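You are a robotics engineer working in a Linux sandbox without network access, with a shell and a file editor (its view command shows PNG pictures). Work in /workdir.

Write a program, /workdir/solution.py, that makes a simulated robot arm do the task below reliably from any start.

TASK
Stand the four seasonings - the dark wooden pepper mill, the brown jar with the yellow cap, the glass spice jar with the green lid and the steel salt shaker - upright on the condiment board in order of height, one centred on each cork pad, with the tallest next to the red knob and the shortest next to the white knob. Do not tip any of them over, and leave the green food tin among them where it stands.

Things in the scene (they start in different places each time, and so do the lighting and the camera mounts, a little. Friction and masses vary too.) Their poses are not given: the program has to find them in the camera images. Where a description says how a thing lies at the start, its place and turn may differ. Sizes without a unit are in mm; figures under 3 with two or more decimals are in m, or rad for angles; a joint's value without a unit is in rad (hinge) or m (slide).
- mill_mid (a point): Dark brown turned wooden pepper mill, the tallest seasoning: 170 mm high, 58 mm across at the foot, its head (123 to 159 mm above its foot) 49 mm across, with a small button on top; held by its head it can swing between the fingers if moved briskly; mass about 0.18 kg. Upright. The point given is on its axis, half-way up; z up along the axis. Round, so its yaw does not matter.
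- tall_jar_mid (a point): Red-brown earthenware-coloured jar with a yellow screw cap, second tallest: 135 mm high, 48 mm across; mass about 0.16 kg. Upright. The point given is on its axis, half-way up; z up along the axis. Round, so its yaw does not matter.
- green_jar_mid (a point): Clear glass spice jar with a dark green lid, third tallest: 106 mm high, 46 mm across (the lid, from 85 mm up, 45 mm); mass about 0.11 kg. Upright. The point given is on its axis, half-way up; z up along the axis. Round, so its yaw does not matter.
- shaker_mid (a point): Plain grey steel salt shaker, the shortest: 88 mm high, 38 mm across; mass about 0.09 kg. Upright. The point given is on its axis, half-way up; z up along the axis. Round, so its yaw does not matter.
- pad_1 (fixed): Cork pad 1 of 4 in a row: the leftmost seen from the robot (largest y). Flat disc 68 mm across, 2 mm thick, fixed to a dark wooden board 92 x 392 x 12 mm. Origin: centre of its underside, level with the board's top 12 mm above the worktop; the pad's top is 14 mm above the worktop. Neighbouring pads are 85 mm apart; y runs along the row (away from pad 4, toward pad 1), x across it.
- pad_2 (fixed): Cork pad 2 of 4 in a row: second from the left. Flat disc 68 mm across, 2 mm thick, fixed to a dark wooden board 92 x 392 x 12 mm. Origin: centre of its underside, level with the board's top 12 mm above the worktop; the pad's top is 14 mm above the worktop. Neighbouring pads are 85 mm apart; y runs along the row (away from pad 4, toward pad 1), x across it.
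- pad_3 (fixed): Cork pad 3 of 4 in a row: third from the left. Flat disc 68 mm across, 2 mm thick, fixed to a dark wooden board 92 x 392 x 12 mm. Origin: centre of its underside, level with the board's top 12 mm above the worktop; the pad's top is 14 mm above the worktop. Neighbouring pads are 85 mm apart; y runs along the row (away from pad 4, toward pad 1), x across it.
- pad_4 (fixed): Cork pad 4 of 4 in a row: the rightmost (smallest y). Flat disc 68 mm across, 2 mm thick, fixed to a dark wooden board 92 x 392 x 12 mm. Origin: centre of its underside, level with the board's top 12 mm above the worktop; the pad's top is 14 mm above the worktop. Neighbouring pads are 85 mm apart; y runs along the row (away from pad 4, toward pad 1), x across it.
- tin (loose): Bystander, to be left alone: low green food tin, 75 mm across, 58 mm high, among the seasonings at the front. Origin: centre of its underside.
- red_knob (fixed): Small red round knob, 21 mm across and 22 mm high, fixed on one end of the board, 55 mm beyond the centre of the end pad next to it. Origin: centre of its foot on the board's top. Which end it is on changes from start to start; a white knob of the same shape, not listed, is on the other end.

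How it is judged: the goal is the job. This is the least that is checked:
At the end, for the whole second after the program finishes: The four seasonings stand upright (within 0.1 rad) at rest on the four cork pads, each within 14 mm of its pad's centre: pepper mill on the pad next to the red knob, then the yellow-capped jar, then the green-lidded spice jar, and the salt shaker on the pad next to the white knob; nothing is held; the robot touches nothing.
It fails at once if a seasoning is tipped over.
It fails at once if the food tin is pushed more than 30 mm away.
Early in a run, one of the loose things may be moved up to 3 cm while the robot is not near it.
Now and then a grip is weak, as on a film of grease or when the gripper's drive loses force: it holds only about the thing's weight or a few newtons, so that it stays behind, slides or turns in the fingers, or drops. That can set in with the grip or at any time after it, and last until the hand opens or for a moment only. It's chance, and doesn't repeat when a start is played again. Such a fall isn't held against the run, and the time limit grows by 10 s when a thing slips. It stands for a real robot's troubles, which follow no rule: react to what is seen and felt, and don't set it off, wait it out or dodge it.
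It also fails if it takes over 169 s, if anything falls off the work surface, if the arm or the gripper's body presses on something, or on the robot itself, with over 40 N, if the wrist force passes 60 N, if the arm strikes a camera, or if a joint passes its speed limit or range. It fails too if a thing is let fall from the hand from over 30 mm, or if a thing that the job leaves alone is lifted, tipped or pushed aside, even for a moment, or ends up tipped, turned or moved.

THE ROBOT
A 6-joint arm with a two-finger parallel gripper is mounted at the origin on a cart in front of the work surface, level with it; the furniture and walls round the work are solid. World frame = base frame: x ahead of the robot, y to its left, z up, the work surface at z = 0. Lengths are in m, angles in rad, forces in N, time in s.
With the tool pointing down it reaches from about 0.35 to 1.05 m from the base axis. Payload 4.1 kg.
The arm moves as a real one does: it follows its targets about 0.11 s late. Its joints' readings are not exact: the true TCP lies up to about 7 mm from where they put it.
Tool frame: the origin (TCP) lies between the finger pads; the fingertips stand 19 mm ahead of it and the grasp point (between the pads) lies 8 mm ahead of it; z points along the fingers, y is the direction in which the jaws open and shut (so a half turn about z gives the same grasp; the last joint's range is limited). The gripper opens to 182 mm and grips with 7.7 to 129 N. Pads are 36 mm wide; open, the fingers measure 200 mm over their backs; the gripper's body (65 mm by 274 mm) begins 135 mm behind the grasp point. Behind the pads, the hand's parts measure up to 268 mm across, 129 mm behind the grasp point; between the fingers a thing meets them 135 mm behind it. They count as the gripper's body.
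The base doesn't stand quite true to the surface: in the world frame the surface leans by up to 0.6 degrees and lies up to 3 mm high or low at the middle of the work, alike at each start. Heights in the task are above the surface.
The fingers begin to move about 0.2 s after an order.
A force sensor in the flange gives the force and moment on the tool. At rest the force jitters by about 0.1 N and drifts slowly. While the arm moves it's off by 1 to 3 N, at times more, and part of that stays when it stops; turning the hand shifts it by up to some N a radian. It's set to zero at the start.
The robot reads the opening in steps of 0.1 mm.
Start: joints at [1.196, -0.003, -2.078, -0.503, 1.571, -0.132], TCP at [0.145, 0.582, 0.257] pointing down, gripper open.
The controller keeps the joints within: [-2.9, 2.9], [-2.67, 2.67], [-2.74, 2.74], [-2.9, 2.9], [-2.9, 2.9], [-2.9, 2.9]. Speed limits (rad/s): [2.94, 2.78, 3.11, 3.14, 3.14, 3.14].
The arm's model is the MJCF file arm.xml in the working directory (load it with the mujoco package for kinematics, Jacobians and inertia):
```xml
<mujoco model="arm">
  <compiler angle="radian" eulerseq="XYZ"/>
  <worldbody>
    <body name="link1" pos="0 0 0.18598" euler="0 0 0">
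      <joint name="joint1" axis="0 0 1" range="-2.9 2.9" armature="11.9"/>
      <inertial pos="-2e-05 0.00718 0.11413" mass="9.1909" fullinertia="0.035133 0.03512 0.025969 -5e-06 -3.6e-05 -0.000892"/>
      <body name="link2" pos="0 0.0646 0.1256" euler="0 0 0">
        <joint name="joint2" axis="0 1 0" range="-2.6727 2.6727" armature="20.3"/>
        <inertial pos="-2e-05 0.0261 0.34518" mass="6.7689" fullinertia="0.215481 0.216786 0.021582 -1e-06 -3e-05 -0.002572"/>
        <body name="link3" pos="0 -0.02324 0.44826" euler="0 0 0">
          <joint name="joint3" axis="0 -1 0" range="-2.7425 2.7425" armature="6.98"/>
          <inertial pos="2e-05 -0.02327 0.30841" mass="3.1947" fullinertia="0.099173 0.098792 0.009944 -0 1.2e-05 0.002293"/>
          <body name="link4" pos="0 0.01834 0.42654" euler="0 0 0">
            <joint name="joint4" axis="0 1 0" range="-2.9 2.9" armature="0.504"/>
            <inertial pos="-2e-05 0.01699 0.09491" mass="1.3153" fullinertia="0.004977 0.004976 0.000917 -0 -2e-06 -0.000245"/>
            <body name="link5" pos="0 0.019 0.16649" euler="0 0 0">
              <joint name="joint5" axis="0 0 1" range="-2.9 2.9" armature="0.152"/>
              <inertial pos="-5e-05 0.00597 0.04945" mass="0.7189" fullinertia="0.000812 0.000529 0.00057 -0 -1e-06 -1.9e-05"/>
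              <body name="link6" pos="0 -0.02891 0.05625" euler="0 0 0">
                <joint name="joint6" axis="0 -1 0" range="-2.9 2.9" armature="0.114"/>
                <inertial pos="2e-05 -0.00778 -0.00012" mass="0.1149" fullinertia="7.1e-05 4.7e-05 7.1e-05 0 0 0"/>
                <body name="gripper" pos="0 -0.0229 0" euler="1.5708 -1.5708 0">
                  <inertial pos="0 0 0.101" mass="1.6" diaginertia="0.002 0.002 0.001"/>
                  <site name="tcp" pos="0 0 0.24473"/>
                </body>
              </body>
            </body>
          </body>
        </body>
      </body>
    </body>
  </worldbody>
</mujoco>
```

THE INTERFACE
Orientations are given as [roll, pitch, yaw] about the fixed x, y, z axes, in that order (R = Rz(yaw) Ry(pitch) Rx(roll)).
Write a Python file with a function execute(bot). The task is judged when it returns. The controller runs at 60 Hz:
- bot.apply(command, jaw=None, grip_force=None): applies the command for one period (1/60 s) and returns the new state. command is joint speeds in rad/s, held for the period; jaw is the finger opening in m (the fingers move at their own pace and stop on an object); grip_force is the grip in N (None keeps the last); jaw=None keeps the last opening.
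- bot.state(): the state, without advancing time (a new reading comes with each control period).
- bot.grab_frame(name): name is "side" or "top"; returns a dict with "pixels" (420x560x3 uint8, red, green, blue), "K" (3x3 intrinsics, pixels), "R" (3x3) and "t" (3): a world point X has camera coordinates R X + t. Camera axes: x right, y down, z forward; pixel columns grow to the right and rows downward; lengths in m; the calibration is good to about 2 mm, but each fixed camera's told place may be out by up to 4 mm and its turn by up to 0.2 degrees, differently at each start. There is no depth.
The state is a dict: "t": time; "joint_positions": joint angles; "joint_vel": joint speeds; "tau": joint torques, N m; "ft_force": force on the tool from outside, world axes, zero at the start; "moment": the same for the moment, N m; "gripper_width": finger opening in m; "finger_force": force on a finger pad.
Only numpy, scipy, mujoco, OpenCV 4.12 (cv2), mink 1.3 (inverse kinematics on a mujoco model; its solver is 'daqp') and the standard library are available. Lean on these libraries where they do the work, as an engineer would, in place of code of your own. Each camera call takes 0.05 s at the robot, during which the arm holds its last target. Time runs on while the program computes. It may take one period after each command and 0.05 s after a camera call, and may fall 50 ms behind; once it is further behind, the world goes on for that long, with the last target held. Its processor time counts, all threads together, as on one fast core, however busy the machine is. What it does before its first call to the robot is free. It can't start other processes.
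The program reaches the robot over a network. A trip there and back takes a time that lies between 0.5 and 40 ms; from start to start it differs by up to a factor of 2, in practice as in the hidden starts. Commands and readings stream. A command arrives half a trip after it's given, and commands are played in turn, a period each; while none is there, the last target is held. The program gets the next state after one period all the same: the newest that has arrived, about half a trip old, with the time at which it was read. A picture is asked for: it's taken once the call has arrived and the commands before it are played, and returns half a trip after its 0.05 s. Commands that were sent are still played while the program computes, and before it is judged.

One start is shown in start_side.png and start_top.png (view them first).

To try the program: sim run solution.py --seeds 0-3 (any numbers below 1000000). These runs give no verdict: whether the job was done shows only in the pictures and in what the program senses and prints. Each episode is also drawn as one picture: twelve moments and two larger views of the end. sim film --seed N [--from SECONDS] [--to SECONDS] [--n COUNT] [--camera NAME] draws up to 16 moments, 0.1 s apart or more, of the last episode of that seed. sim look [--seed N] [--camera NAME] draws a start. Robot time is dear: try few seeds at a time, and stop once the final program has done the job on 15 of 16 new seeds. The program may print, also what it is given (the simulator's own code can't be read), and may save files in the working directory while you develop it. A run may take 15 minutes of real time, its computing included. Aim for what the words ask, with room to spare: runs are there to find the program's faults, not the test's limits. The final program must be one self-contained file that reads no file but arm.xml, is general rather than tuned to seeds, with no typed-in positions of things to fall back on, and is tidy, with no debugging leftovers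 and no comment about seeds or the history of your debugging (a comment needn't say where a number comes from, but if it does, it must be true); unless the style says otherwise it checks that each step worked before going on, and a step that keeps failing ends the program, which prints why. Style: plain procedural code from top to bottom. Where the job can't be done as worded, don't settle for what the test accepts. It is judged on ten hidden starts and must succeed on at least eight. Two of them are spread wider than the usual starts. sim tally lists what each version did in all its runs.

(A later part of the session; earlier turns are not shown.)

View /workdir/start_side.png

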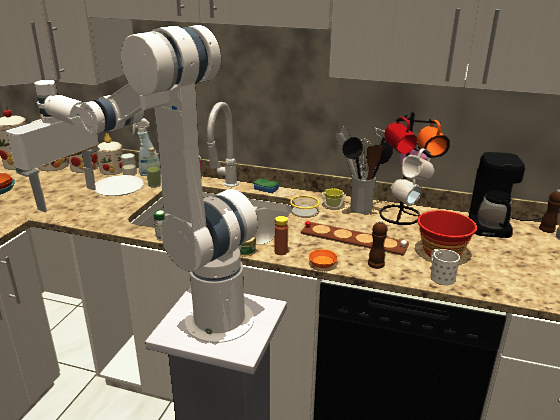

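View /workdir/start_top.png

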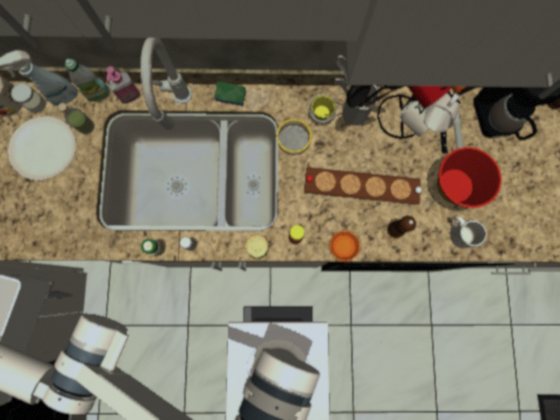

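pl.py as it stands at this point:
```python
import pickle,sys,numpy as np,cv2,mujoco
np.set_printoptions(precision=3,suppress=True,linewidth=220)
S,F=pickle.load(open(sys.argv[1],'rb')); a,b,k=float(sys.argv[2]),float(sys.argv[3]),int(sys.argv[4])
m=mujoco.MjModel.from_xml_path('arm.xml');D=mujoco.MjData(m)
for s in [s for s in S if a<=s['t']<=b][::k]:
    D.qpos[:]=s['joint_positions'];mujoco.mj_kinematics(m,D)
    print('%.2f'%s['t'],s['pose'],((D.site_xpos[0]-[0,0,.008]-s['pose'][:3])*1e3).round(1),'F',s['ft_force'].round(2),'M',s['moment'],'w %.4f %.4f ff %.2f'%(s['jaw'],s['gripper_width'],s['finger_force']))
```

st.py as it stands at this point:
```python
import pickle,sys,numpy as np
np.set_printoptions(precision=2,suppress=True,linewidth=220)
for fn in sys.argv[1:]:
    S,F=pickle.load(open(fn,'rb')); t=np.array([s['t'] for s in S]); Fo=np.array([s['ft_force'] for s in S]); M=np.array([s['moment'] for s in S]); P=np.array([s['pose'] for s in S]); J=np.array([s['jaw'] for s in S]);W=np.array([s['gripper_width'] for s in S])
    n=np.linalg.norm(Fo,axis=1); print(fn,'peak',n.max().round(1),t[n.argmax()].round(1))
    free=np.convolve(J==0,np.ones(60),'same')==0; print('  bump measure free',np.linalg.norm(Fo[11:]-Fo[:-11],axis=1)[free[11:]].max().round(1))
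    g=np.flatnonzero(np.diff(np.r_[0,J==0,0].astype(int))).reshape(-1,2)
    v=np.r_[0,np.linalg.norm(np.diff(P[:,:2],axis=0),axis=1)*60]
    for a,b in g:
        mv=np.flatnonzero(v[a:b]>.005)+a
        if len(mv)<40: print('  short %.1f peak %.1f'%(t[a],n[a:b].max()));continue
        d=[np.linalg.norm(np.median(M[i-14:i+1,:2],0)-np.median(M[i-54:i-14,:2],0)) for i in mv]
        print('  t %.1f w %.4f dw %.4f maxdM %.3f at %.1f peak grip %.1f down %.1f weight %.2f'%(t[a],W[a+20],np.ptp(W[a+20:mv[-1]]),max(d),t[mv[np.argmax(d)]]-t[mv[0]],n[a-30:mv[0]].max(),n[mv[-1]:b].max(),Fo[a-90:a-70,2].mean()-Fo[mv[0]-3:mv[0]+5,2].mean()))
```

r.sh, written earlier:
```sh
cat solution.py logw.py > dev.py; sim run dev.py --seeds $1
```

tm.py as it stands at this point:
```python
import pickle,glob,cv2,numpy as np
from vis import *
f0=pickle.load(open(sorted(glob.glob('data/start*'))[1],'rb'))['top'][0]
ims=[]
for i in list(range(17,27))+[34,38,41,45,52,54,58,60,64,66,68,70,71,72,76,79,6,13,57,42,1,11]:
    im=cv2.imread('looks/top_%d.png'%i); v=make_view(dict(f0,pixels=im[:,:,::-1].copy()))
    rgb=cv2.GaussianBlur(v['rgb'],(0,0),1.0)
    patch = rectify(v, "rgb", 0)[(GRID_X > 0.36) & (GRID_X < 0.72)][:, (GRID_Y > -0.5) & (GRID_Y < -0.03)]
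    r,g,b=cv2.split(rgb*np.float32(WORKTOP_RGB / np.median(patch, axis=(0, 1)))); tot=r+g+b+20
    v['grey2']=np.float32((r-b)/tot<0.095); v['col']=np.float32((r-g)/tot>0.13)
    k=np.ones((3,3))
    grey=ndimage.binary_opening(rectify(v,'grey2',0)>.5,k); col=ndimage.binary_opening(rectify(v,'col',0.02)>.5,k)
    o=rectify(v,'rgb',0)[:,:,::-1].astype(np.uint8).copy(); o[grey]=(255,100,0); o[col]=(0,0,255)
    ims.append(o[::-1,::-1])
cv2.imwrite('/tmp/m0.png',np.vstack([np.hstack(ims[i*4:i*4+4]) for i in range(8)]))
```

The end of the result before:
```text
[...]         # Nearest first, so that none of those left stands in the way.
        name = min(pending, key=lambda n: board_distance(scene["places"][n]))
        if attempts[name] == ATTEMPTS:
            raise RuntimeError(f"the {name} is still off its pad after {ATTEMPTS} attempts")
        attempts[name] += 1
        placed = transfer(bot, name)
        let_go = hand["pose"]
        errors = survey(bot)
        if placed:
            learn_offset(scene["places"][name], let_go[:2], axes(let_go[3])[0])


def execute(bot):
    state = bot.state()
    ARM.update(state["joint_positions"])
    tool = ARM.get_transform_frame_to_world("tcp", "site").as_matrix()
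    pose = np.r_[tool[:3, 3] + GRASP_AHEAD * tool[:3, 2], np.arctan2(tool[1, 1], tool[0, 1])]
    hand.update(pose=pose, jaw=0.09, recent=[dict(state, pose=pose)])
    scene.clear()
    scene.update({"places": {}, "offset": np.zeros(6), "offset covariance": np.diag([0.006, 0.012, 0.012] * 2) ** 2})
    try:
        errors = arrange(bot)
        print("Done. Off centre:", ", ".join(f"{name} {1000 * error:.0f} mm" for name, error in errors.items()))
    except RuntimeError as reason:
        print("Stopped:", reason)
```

```bash
cd /workdir; sim run solution.py --seeds 1000-1007 2>&1 | tee val1.txt
```

```text
seed 1000: ran (97.77 s, 1.05 s of it while the program computed)
  peaks (forces smoothed over 0.04 s; joint_speed as a share of its limit): {'wrist_N': 16.68, 'joint_speed': 0.48}
  printed:
    Done. Off centre: pepper mill 3 mm, brown jar 3 mm, spice jar 4 mm, salt shaker 2 mm
seed 1001: ran (97.83 s, 0.97 s of it while the program computed)
  peaks (forces smoothed over 0.04 s; joint_speed as a share of its limit): {'wrist_N': 18.76, 'joint_speed': 0.55}
  printed:
    Done. Off centre: pepper mill 2 mm, brown jar 1 mm, spice jar 3 mm, salt shaker 1 mm
seed 1002: ran (88.55 s, 0.76 s of it while the program computed)
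  peaks (forces smoothed over 0.04 s; joint_speed as a share of its limit): {'wrist_N': 18.43, 'joint_speed': 0.48}
  printed:
    Done. Off centre: pepper mill 1 mm, brown jar 1 mm, spice jar 3 mm, salt shaker 6 mm
seed 1003: ran (111.08 s, 1.02 s of it while the program computed)
  peaks (forces smoothed over 0.04 s; joint_speed as a share of its limit): {'wrist_N': 16.63, 'joint_speed': 0.48}
  printed:
    The salt shaker seems to be slipping at 79 s; setting it down.
    Done. Off centre: pepper mill 4 mm, brown jar 2 mm, spice jar 1 mm, salt shaker 1 mm
seed 1004: ran (136.47 s, 1.05 s of it while the program computed)
  peaks (forces smoothed over 0.04 s; joint_speed as a share of its limit): {'wrist_N': 24.57, 'joint_speed': 0.49}
  printed:
    The salt shaker seems to be slipping at 80 s; setting it down.
    The salt shaker seems to be slipping at 101 s; setting it down.
    Done. Off centre: pepper mill 3 mm, brown jar 3 mm, spice jar 0 mm, salt shaker 1 mm
seed 1005: ran (121.06 s, 1.04 s of it while the program computed)
  peaks (forces smoothed over 0.04 s; joint_speed as a share of its limit): {'wrist_N': 21.85, 'joint_speed': 0.5}
  printed:
    The spice jar seems to be slipping at 16 s; setting it down.
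    The spice jar seems to be slipping at 31 s; setting it down.
    Done. Off centre: pepper mill 1 mm, brown jar 2 mm, spice jar 3 mm, salt shaker 3 mm
seed 1006: ran (95.86 s, 0.85 s of it while the program computed)
  peaks (forces smoothed over 0.04 s; joint_speed as a share of its limit): {'wrist_N': 17.56, 'joint_speed': 0.48}
  printed:
    Done. Off centre: pepper mill 3 mm, brown jar 3 mm, spice jar 4 mm, salt shaker 1 mm
seed 1007: ran (113.68 s, 0.99 s of it while the program computed)
  peaks (forces smoothed over 0.04 s; joint_speed as a share of its limit): {'wrist_N': 19.08, 'joint_speed': 0.52}
  printed:
    The grip on the spice jar is not firm; opening.
    The grip on the spice jar is not firm; opening.
    The spice jar seems to be slipping at 84 s; setting it down.
    Done. Off centre: pepper mill 2 mm, brown jar 1 mm, spice jar 1 mm, salt shaker 1 mm
seed 1000 drawn, picture: /workdir/pics/film_27_1000.png
seed 1001 drawn, picture: /workdir/pics/film_27_1001.png
seed 1002 drawn, picture: /workdir/pics/film_27_1002.png
seed 1003 drawn, picture: /workdir/pics/film_27_1003.png
seed 1004 drawn, picture: /workdir/pics/film_27_1004.png
seed 1005 drawn, picture: /workdir/pics/film_27_1005.png
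seed 1006 drawn, picture: /workdir/pics/film_27_1006.png
seed 1007 drawn, picture: /workdir/pics/film_27_1007.png
8 run
```

```bash
cd /workdir; cat solution_dbg.py logw.py > dev.py; sim run dev.py --seeds 1004,1005 2>&1 | grep -vE "learn|\{"; sim tally | tail -3
```

```text
seed 1004: ran (94.6 s, 1.71 s of it while the program computed)
  printed:
    DBG t=5.6 pick brown jar [ 0.492 -0.142] yaw -100 gap 0.02 room 0.020 probe -3.141592653589793 doubt 0.0062
    DBG gripped w=0.0474 ff=25.0
    DBG t=15.8 carry yaw -100 gap 0.012 maxh 0.034 len 0.12
    DBG weight 1.80 of 1.6
    DBG down z=3.0 dF=0.2
    DBG t=28.8 pick spice jar [ 0.4895 -0.491 ] yaw -130 gap 0.02 room 0.020 probe None doubt 0.0043
    DBG gripped w=0.0453 ff=25.0
    DBG t=36.2 carry yaw -90 gap 0.012 maxh 0.034 len 0.30
    DBG weight 1.44 of 1.1
    DBG down z=4.5 dF=0.1
    DBG t=47.2 pick pepper mill [0.424  0.1695] yaw -100 gap 0.02 room 0.020 probe -3.141592653589793 doubt 0.0037
    DBG gripped w=0.0475 ff=25.0
    DBG t=57.7 carry yaw -100 gap 0.012 maxh 0.078 len 0.40
    DBG weight 2.20 of 1.8
    DBG down z=1.6 dF=4.0
    DBG t=69.7 pick salt shaker [0.386 0.379] yaw -90 gap 0.02 room 0.020 probe None doubt 0.0022
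    DBG gripped w=0.0375 ff=25.0
    DBG t=76.7 carry yaw -90 gap 0.012 maxh 0.078 len 0.83
    DBG weight 1.06 of 0.9
    DBG down z=-3.3 dF=0.2
    Done. Off centre: pepper mill 4 mm, brown jar 3 mm, spice jar 0 mm, salt shaker 1 mm
    log data/run_19_3155.pkl
seed 1005: ran (107.16 s, 1.88 s of it while the program computed)
  printed:
    DBG t=5.5 pick spice jar [ 0.409  -0.1175] yaw -160 gap 0.02 room 0.020 probe -3.839724354387525 doubt 0.0062
    DBG gripped w=0.0451 ff=25.0
    DBG t=15.3 carry yaw -110 gap 0.012 maxh 0.034 len 0.19
    DBG weight 0.94 of 1.1
    DBG down z=0.8 dF=1.0
    DBG t=29.0 pick brown jar [ 0.4675 -0.46  ] yaw -110 gap 0.02 room 0.020 probe -3.316125578789226 doubt 0.0042
    DBG gripped w=0.0472 ff=25.0
    DBG t=39.4 carry yaw -110 gap 0.012 maxh 0.070 len 0.41
    DBG weight 0.27 of 1.6
    The brown jar slipped. 40.7417 0.047231999999999996 24.993645423892303 False
    DBG down z=4.2 dF=0.2
    DBG t=47.8 pick brown jar [ 0.465  -0.4585] yaw -110 gap 0.02 room 0.020 probe None doubt 0.0014
    DBG gripped w=0.0472 ff=25.0
    DBG t=55.2 carry yaw -110 gap 0.012 maxh 0.070 len 0.41
    DBG weight 1.46 of 1.6
    DBG down z=5.3 dF=-0.4
    DBG t=66.6 pick salt shaker [0.387  0.1585] yaw -100 gap 0.02 room 0.020 probe None doubt 0.0023
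    DBG gripped w=0.0375 ff=25.0
    DBG t=73.2 carry yaw -110 gap 0.012 maxh 0.078 len 0.56
    DBG weight 0.84 of 0.9
    DBG down z=-3.3 dF=0.7
    DBG t=87.9 pick pepper mill [0.393  0.2645] yaw -110 gap 0.02 room 0.020 probe None doubt 0.0028
    DBG gripped w=0.0474 ff=25.0
    DBG t=93.8 carry yaw -110 gap 0.012 maxh 0.078 len 0.42
    DBG weight 2.14 of 1.8
    DBG down z=0.7 dF=-0.6
    Done. Off centre: pepper mill 2 mm, brown jar 1 mm, spice jar 3 mm, salt shaker 1 mm
    log data/run_20_3156.pkl
seed 1004 drawn, picture: /workdir/pics/film_29_1004.png
seed 1005 drawn, picture: /workdir/pics/film_29_1005.png
2 run
version 5, dev.py: 4 runs, on seeds 4,23,60,70; peak wrist force 18 N, highest fall 1 mm, largest shift of a thing to be left alone 0 mm
version 6, dev.py: 6 runs, on seeds 39,45,52,78,1004-1005; peak wrist force 22 N, highest fall 0 mm, largest shift of a thing to be left alone 0 mm
version 7, solution.py as it stands: 8 runs, on seeds 1000-1007; peak wrist force 25 N, highest fall 1 mm, largest shift of a thing to be left alone 0 mm
```

```bash
cd /workdir; python pl.py data/run_20_3156.pkl 36.4 41.6 7 | cut -c1-150; python st.py data/run_1[1-9]_* data/run_20_* | grep maxdM | awk '{print $8, $10, $4}' | sort -r | head -12
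```

```text
36.40 [ 0.471 -0.45   0.09  -1.92 ] [ 0.8 -0.7  1. ] F [2.76 1.31 0.02] M [-0.023  0.143  0.093] w 0.0880 0.0881 ff 0.00
36.62 [ 0.471 -0.45   0.09  -1.92 ] [ 0.8 -0.7  1. ] F [2.91 0.96 0.02] M [-0.047  0.105  0.084] w 0.0880 0.0881 ff 0.00
36.74 [ 0.471 -0.45   0.09  -1.92 ] [ 0.4 -0.3  0.7] F [ 2.64  1.03 -0.25] M [-0.014  0.146  0.078] w 0.0880 0.0881 ff 0.00
36.86 [ 0.471 -0.45   0.09  -1.92 ] [ 0.4 -0.3  0.6] F [ 2.69  1.05 -0.6 ] M [-0.003  0.159  0.088] w 0.0880 0.0881 ff 0.00
36.98 [ 0.471 -0.45   0.09  -1.92 ] [ 0.4 -0.3  0.6] F [ 2.59  0.91 -0.59] M [0.008 0.159 0.081] w 0.0855 0.0881 ff 0.00
37.09 [ 0.471 -0.45   0.09  -1.92 ] [ 0.4 -0.2  0.6] F [ 2.73  0.93 -0.76] M [0.001 0.165 0.089] w 0.0820 0.0881 ff 0.00
37.21 [ 0.471 -0.45   0.09  -1.92 ] [ 0.4 -0.2  0.6] F [ 2.66  0.68 -0.25] M [-0.005  0.156  0.076] w 0.0785 0.0856 ff 0.00
37.33 [ 0.471 -0.45   0.09  -1.92 ] [ 0.4 -0.2  0.6] F [ 2.67  0.99 -0.36] M [0.002 0.163 0.083] w 0.0750 0.0822 ff 0.00
37.44 [ 0.471 -0.45   0.09  -1.92 ] [ 0.4 -0.2  0.6] F [ 2.55  0.95 -0.54] M [-0.     0.156  0.083] w 0.0715 0.0787 ff 0.00
37.56 [ 0.471 -0.45   0.09  -1.92 ] [ 0.4 -0.2  0.6] F [ 2.41  0.87 -0.37] M [0.001 0.16  0.08 ] w 0.0680 0.0751 ff 0.00
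37.67 [ 0.471 -0.45   0.09  -1.92 ] [ 0.9 -0.8  1.2] F [2.23 1.29 0.17] M [-0.04   0.119  0.071] w 0.0645 0.0717 ff 0.00
37.79 [ 0.471 -0.45   0.09  -1.92 ] [ 1.  -1.   1.3] F [ 2.1   1.11 -0.3 ] M [-0.011  0.128  0.054] w 0.0610 0.0682 ff 0.00
37.91 [ 0.471 -0.45   0.09  -1.92 ] [ 1.  -1.   1.3] F [ 2.1   1.23 -0.25] M [-0.025  0.132  0.072] w 0.0575 0.0646 ff 0.00
38.02 [ 0.471 -0.45   0.09  -1.92 ] [ 1.  -1.   1.3] F [ 2.03  1.36 -0.39] M [-0.022  0.127  0.071] w 0.0540 0.0612 ff 0.00
38.14 [ 0.471 -0.45   0.09  -1.92 ] [ 1.  -1.   1.3] F [ 2.13  1.16 -0.24] M [-0.016  0.131  0.077] w 0.0505 0.0577 ff 0.00
38.26 [ 0.471 -0.45   0.09  -1.92 ] [ 1.  -1.   1.3] F [ 2.06  1.33 -0.  ] M [-0.022  0.118  0.071] w 0.0470 0.0541 ff 0.00
38.38 [ 0.471 -0.45   0.09  -1.92 ] [ 1.  -1.   1.3] F [ 2.11  1.23 -0.1 ] M [-0.025  0.131  0.079] w 0.0435 0.0507 ff 0.00
38.49 [ 0.471 -0.45   0.09  -1.92 ] [ 1.  -1.   1.3] F [2.06 1.02 0.69] M [-0.228  0.163  0.07 ] w 0.0506 0.0474 ff 21.78
38.61 [ 0.47 -0.45  0.09 -1.92] [ 1.2 -0.9  1.3] F [1.91 0.75 0.74] M [-0.252  0.213  0.075] w 0.0506 0.0472 ff 25.00
38.73 [ 0.47 -0.45  0.09 -1.92] [ 1.3 -0.8  1.3] F [2.09 1.42 0.06] M [-0.042  0.125  0.068] w 0.0506 0.0498 ff 0.00
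38.84 [ 0.47 -0.45  0.09 -1.92] [ 1.3 -0.8  1.3] F [ 2.19  1.2  -0.18] M [-0.034  0.131  0.083] w 0.0448 0.0506 ff 0.00
38.96 [ 0.47 -0.45  0.09 -1.92] [ 1.3 -0.8  1.3] F [ 2.    1.39 -0.14] M [-0.03   0.127  0.072] w 0.0390 0.0499 ff 0.00
39.08 [ 0.47 -0.45  0.09 -1.92] [ 1.3 -0.8  1.3] F [1.99 0.68 0.66] M [-0.201  0.215  0.077] w 0.0000 0.0472 ff 25.00
39.19 [ 0.47 -0.45  0.09 -1.92] [ 1.3 -0.8  1.3] F [2.05 0.78 0.36] M [-0.203  0.209  0.07 ] w 0.0000 0.0472 ff 25.00
39.31 [ 0.47 -0.45  0.09 -1.92] [ 1.3 -0.8  1.3] F [2.27 0.63 0.52] M [-0.197  0.204  0.075] w 0.0000 0.0472 ff 25.00
39.42 [ 0.47 -0.45  0.09 -1.92] [ 1.3 -0.8  1.3] F [2.13 0.56 0.55] M [-0.206  0.208  0.076] w 0.0000 0.0472 ff 25.00
39.54 [ 0.47  -0.45   0.092 -1.92 ] [ 1.3 -0.8 -0.6] F [2.03 0.57 0.28] M [-0.208  0.21   0.072] w 0.0000 0.0472 ff 25.00
39.66 [ 0.47  -0.45   0.097 -1.92 ] [ 0.8 -0.3 -6.1] F [ 3.77 -3.7  12.53] M [-1.582 -0.139  0.105] w 0.0000 0.0472 ff 25.00
39.77 [ 0.47  -0.45   0.103 -1.92 ] [ -1.5   2.7 -11. ] F [ 2.5   0.72 -2.37] M [0.002 0.177 0.076] w 0.0000 0.0472 ff 24.99
39.89 [ 0.47  -0.45   0.109 -1.92 ] [ -1.7   3.  -10.4] F [ 3.88  0.6  -2.74] M [0.045 0.208 0.092] w 0.0000 0.0472 ff 24.99
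40.01 [ 0.47  -0.45   0.115 -1.92 ] [-0.3  1.2 -6.8] F [ 2.94  0.04 -0.75] M [-0.022  0.127  0.068] w 0.0000 0.0472 ff 24.99
40.12 [ 0.47  -0.45   0.117 -1.92 ] [ 0.5  0.2 -1.4] F [ 3.23  1.1  -0.88] M [-0.001  0.172  0.08 ] w 0.0000 0.0472 ff 24.99
40.24 [ 0.47  -0.45   0.112 -1.92 ] [ 1.  -0.4  6.2] F [ 1.9  2.  -3.6] M [0.105 0.267 0.073] w 0.0000 0.0472 ff 24.99
40.36 [ 0.47 -0.45  0.11 -1.92] [ 1.2 -0.7  6.5] F [ 2.34  1.38 -0.84] M [-0.056  0.161  0.079] w 0.0000 0.0472 ff 24.99
40.48 [ 0.47 -0.45  0.11 -1.92] [ 1.8 -1.4  3.9] F [ 2.67  1.01 -0.98] M [-0.023  0.148  0.085] w 0.0000 0.0472 ff 24.99
40.59 [ 0.47 -0.45  0.11 -1.92] [ 2.  -1.6  3. ] F [ 2.14  0.98 -1.02] M [-0.025  0.132  0.075] w 0.0000 0.0472 ff 24.99
40.71 [ 0.47 -0.45  0.11 -1.92] [ 2.2 -1.9  3. ] F [ 2.23  1.31 -0.53] M [-0.037  0.129  0.08 ] w 0.0000 0.0472 ff 24.99
40.83 [ 0.47 -0.45  0.11 -1.92] [ 2.2 -1.8  2.9] F [ 2.68  0.98 -0.62] M [-0.065  0.091  0.074] w 0.0000 0.0472 ff 24.99
40.94 [ 0.47 -0.45  0.11 -1.92] [ 1.3 -0.7  1.5] F [ 2.42  0.73 -1.65] M [0.012 0.177 0.071] w 0.0000 0.0472 ff 24.99
41.06 [ 0.47 -0.45  0.11 -1.92] [ 0.9 -0.2  0.9] F [ 3.14  0.5  -1.27] M [0.009 0.172 0.084] w 0.0000 0.0472 ff 24.99
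41.17 [ 0.47 -0.45  0.11 -1.92] [ 0.8 -0.1  0.8] F [ 2.94  0.79 -1.09] M [-0.009  0.176  0.091] w 0.0000 0.0472 ff 24.99
41.29 [ 0.47 -0.45  0.11 -1.92] [ 0.7 -0.   0.7] F [ 3.17  0.83 -1.35] M [-0.017  0.175  0.093] w 0.0000 0.0472 ff 24.99
41.41 [ 0.47  -0.45   0.109 -1.92 ] [ 0.9 -0.2  1.4] F [ 3.18  0.86 -0.96] M [-0.022  0.154  0.084] w 0.0000 0.0472 ff 24.99
41.52 [ 0.47  -0.45   0.108 -1.92 ] [ 1.  -0.3  2.4] F [ 2.95  1.05 -1.5 ] M [-0.015  0.175  0.091] w 0.0000 0.0472 ff 24.99
0.159 0.5 0.0475
0.152 0.4 0.0472
0.151 1.3 0.0471
0.147 0.4 0.0475
0.145 0.4 0.0374
0.143 0.4 0.0470
0.139 1.6 0.0468
0.138 3.6 0.0440
0.137 7.2 0.0470
0.131 4.0 0.0474
0.121 0.4 0.0453
0.120 3.7 0.0472
```

```bash
cd /workdir; sim run solution.py --seeds 1008-1015 2>&1 | tee val2.txt; sim tally | tail -1
```

```text
seed 1008: ran (98.47 s, 0.81 s of it while the program computed)
  peaks (forces smoothed over 0.04 s; joint_speed as a share of its limit): {'wrist_N': 18.56, 'joint_speed': 0.53}
  printed:
    Done. Off centre: pepper mill 2 mm, brown jar 2 mm, spice jar 1 mm, salt shaker 3 mm
seed 1009: ran (92.75 s, 0.81 s of it while the program computed)
  peaks (forces smoothed over 0.04 s; joint_speed as a share of its limit): {'wrist_N': 16.46, 'joint_speed': 0.51}
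  printed:
    Done. Off centre: pepper mill 4 mm, brown jar 1 mm, spice jar 2 mm, salt shaker 1 mm
seed 1010: ran (91.12 s, 0.87 s of it while the program computed)
  peaks (forces smoothed over 0.04 s; joint_speed as a share of its limit): {'wrist_N': 19.12, 'joint_speed': 0.48}
  printed:
    Done. Off centre: pepper mill 3 mm, brown jar 2 mm, spice jar 3 mm, salt shaker 2 mm
seed 1011: ran (95.5 s, 0.99 s of it while the program computed)
  peaks (forces smoothed over 0.04 s; joint_speed as a share of its limit): {'wrist_N': 14.54, 'joint_speed': 0.53}
  printed:
    Done. Off centre: pepper mill 2 mm, brown jar 3 mm, spice jar 1 mm, salt shaker 2 mm
seed 1012: ran (90.63 s, 0.83 s of it while the program computed)
  peaks (forces smoothed over 0.04 s; joint_speed as a share of its limit): {'wrist_N': 18.71, 'joint_speed': 0.5}
  printed:
    Done. Off centre: pepper mill 5 mm, brown jar 3 mm, spice jar 2 mm, salt shaker 6 mm
seed 1013: ran (93.31 s, 0.77 s of it while the program computed)
  peaks (forces smoothed over 0.04 s; joint_speed as a share of its limit): {'wrist_N': 21.39, 'joint_speed': 0.49}
  printed:
    Done. Off centre: pepper mill 2 mm, brown jar 2 mm, spice jar 2 mm, salt shaker 1 mm
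seed 1014: ran (92.71 s, 1.09 s of it while the program computed)
  peaks (forces smoothed over 0.04 s; joint_speed as a share of its limit): {'wrist_N': 18.23, 'joint_speed': 0.54}
  printed:
    Done. Off centre: pepper mill 4 mm, brown jar 0 mm, spice jar 3 mm, salt shaker 1 mm
seed 1015: ran (108.54 s, 0.89 s of it while the program computed)
  peaks (forces smoothed over 0.04 s; joint_speed as a share of its limit): {'wrist_N': 17.18, 'joint_speed': 0.55}
  printed:
    Done. Off centre: pepper mill 3 mm, brown jar 3 mm, spice jar 4 mm, salt shaker 3 mm
seed 1008 drawn, picture: /workdir/pics/film_37_1008.png
seed 1009 drawn, picture: /workdir/pics/film_37_1009.png
seed 1010 drawn, picture: /workdir/pics/film_37_1010.png
seed 1011 drawn, picture: /workdir/pics/film_37_1011.png
seed 1012 drawn, picture: /workdir/pics/film_37_1012.png
seed 1013 drawn, picture: /workdir/pics/film_37_1013.png
seed 1014 drawn, picture: /workdir/pics/film_37_1014.png
seed 1015 drawn, picture: /workdir/pics/film_37_1015.png
8 run
version 7, solution.py as it stands: 16 runs, on seeds 1000-1015; peak wrist force 25 N, highest fall 1 mm, largest shift of a thing to be left alone 0 mm
```

```bash
cd /workdir; python -c "
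import cv2,numpy as np,glob
ims=[]
for s in range(1000,1016):
    f=glob.glob('pics/film_[23]7_%d.png'%s)[0]; im=cv2.imread(f)
    a=im[675+140:675+290,230:480]; b=im[675+170:675+320,600+240:600+490]
    o=np.hstack([a,b]); cv2.putText(o,str(s),(3,14),0,.5,(255,0,0),2); ims.append(o)
cv2.imwrite('/tmp/m0.png',cv2.resize(np.vstack([np.hstack(ims[i*2:i*2+2]) for i in range(8)]),None,fx=1.6,fy=1.6,interpolation=cv2.INTER_CUBIC))"
mkdir -p devtools; mv cap.py geo.py vis.py tv.py mot.py logw.py e1.py dev.py pl.py tm.py off.py st.py dips.py mg.py tt.py r.sh solution_dbg.py val?.txt data looks devtools/; rm -rf __pycache__; ls; sim tally | tail -1
```

View /tmp/m0.png

```text
arm.xml
devtools
pics
solution.py
start_side.png
start_top.png
version 7, solution.py as it stands: 16 runs, on seeds 1000-1015; peak wrist force 25 N, highest fall 1 mm, largest shift of a thing to be left alone 0 mm
```

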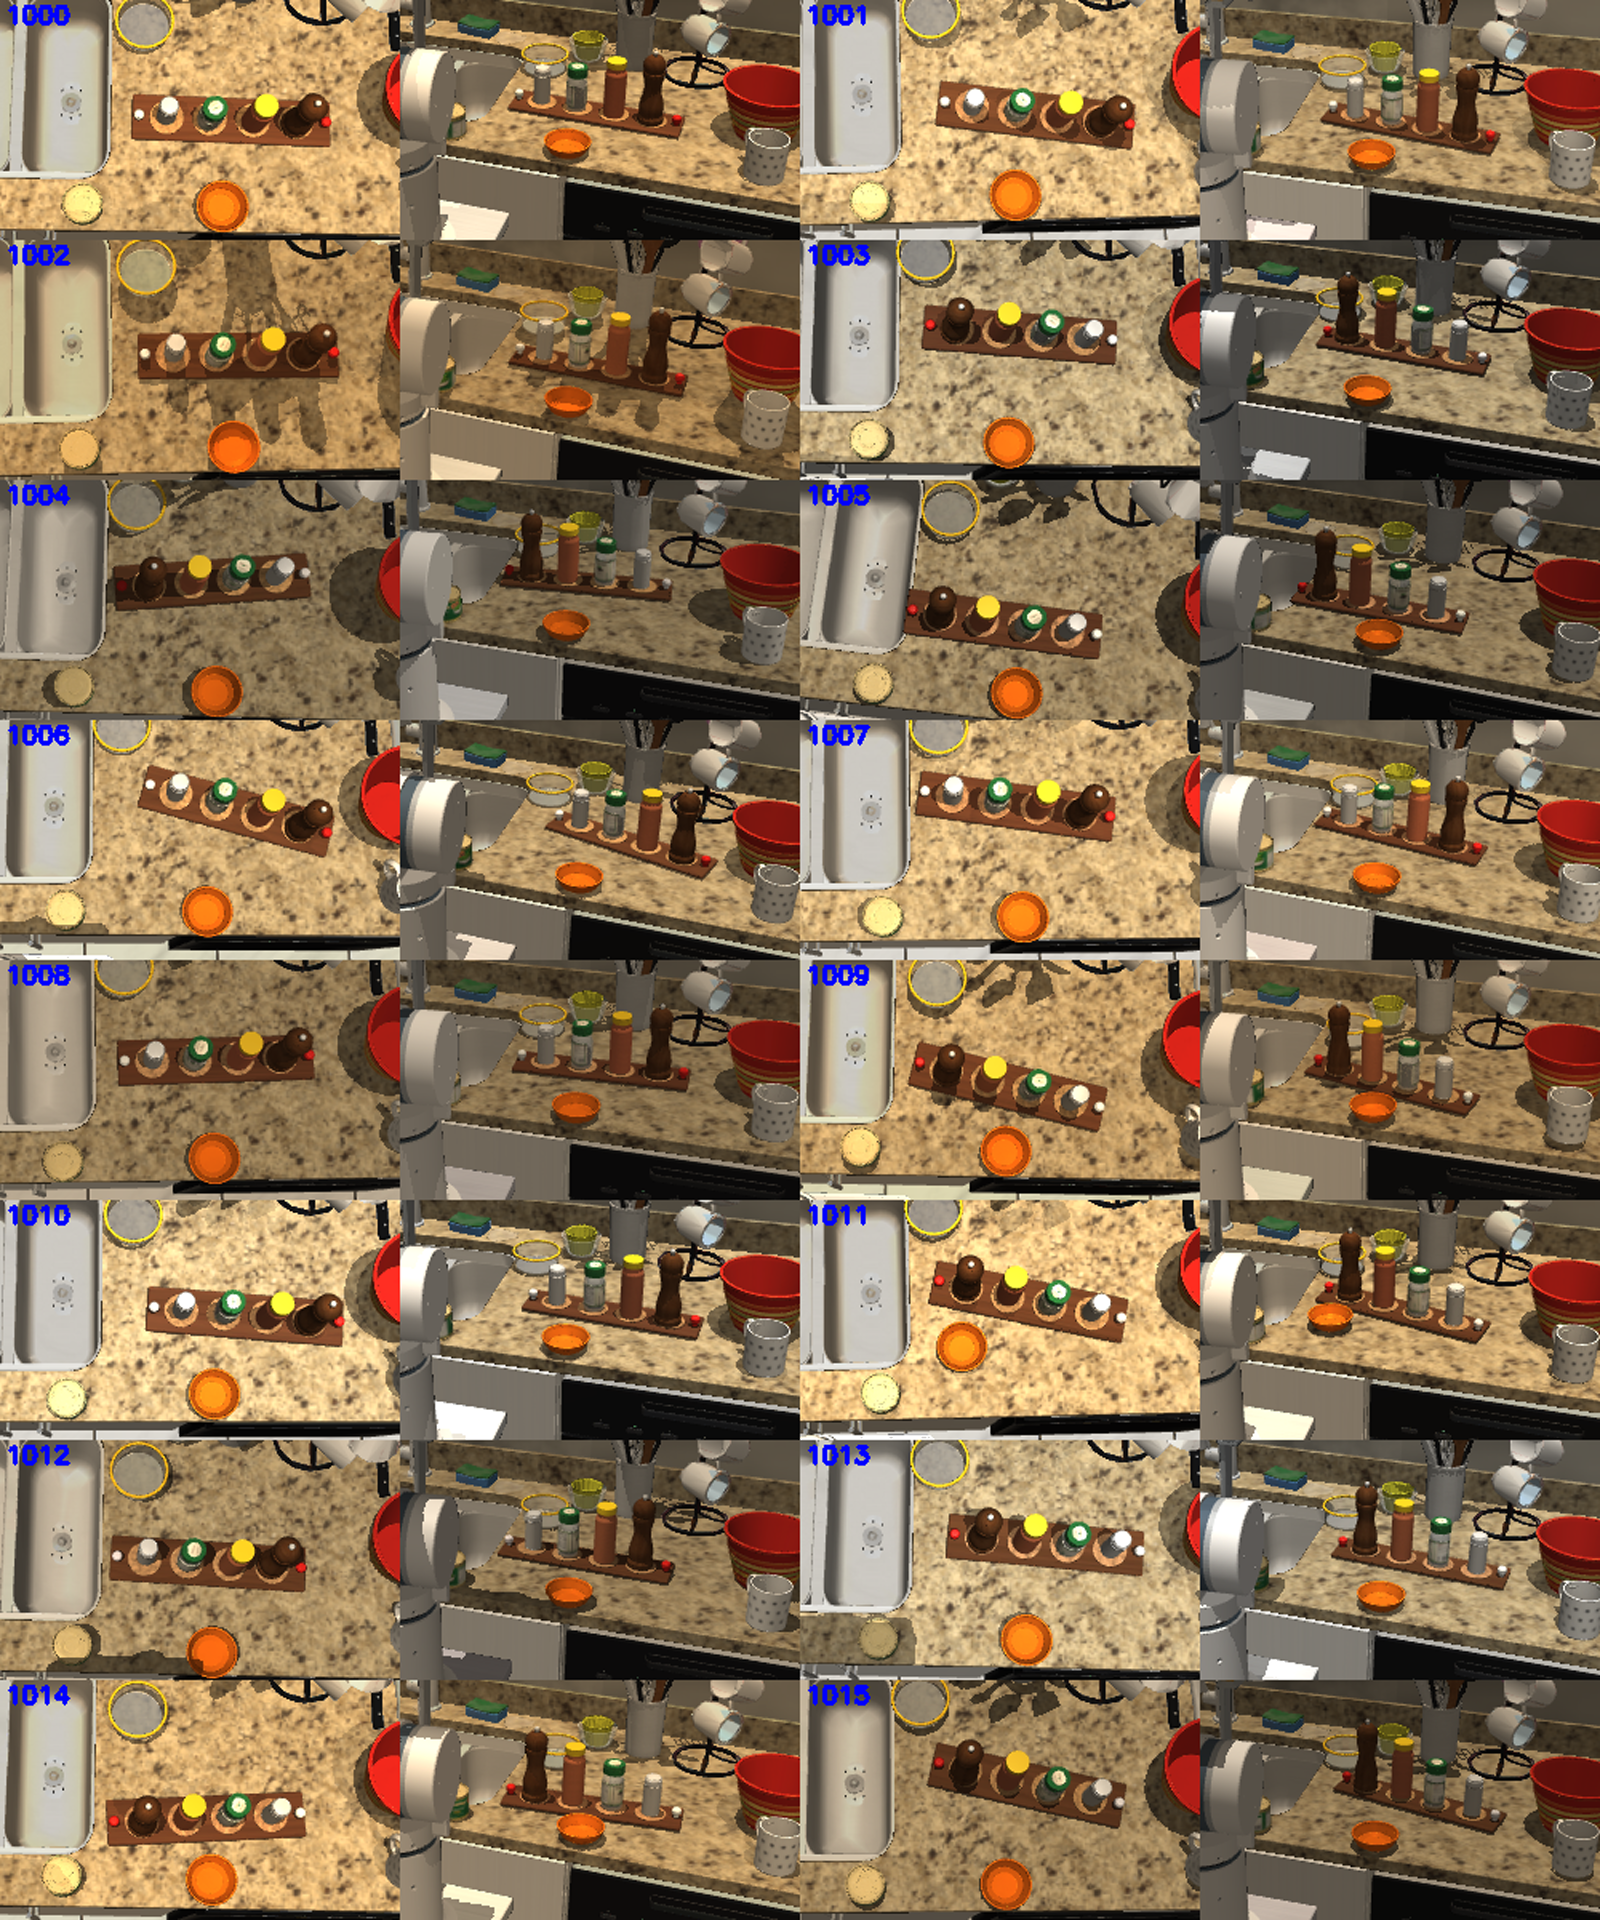

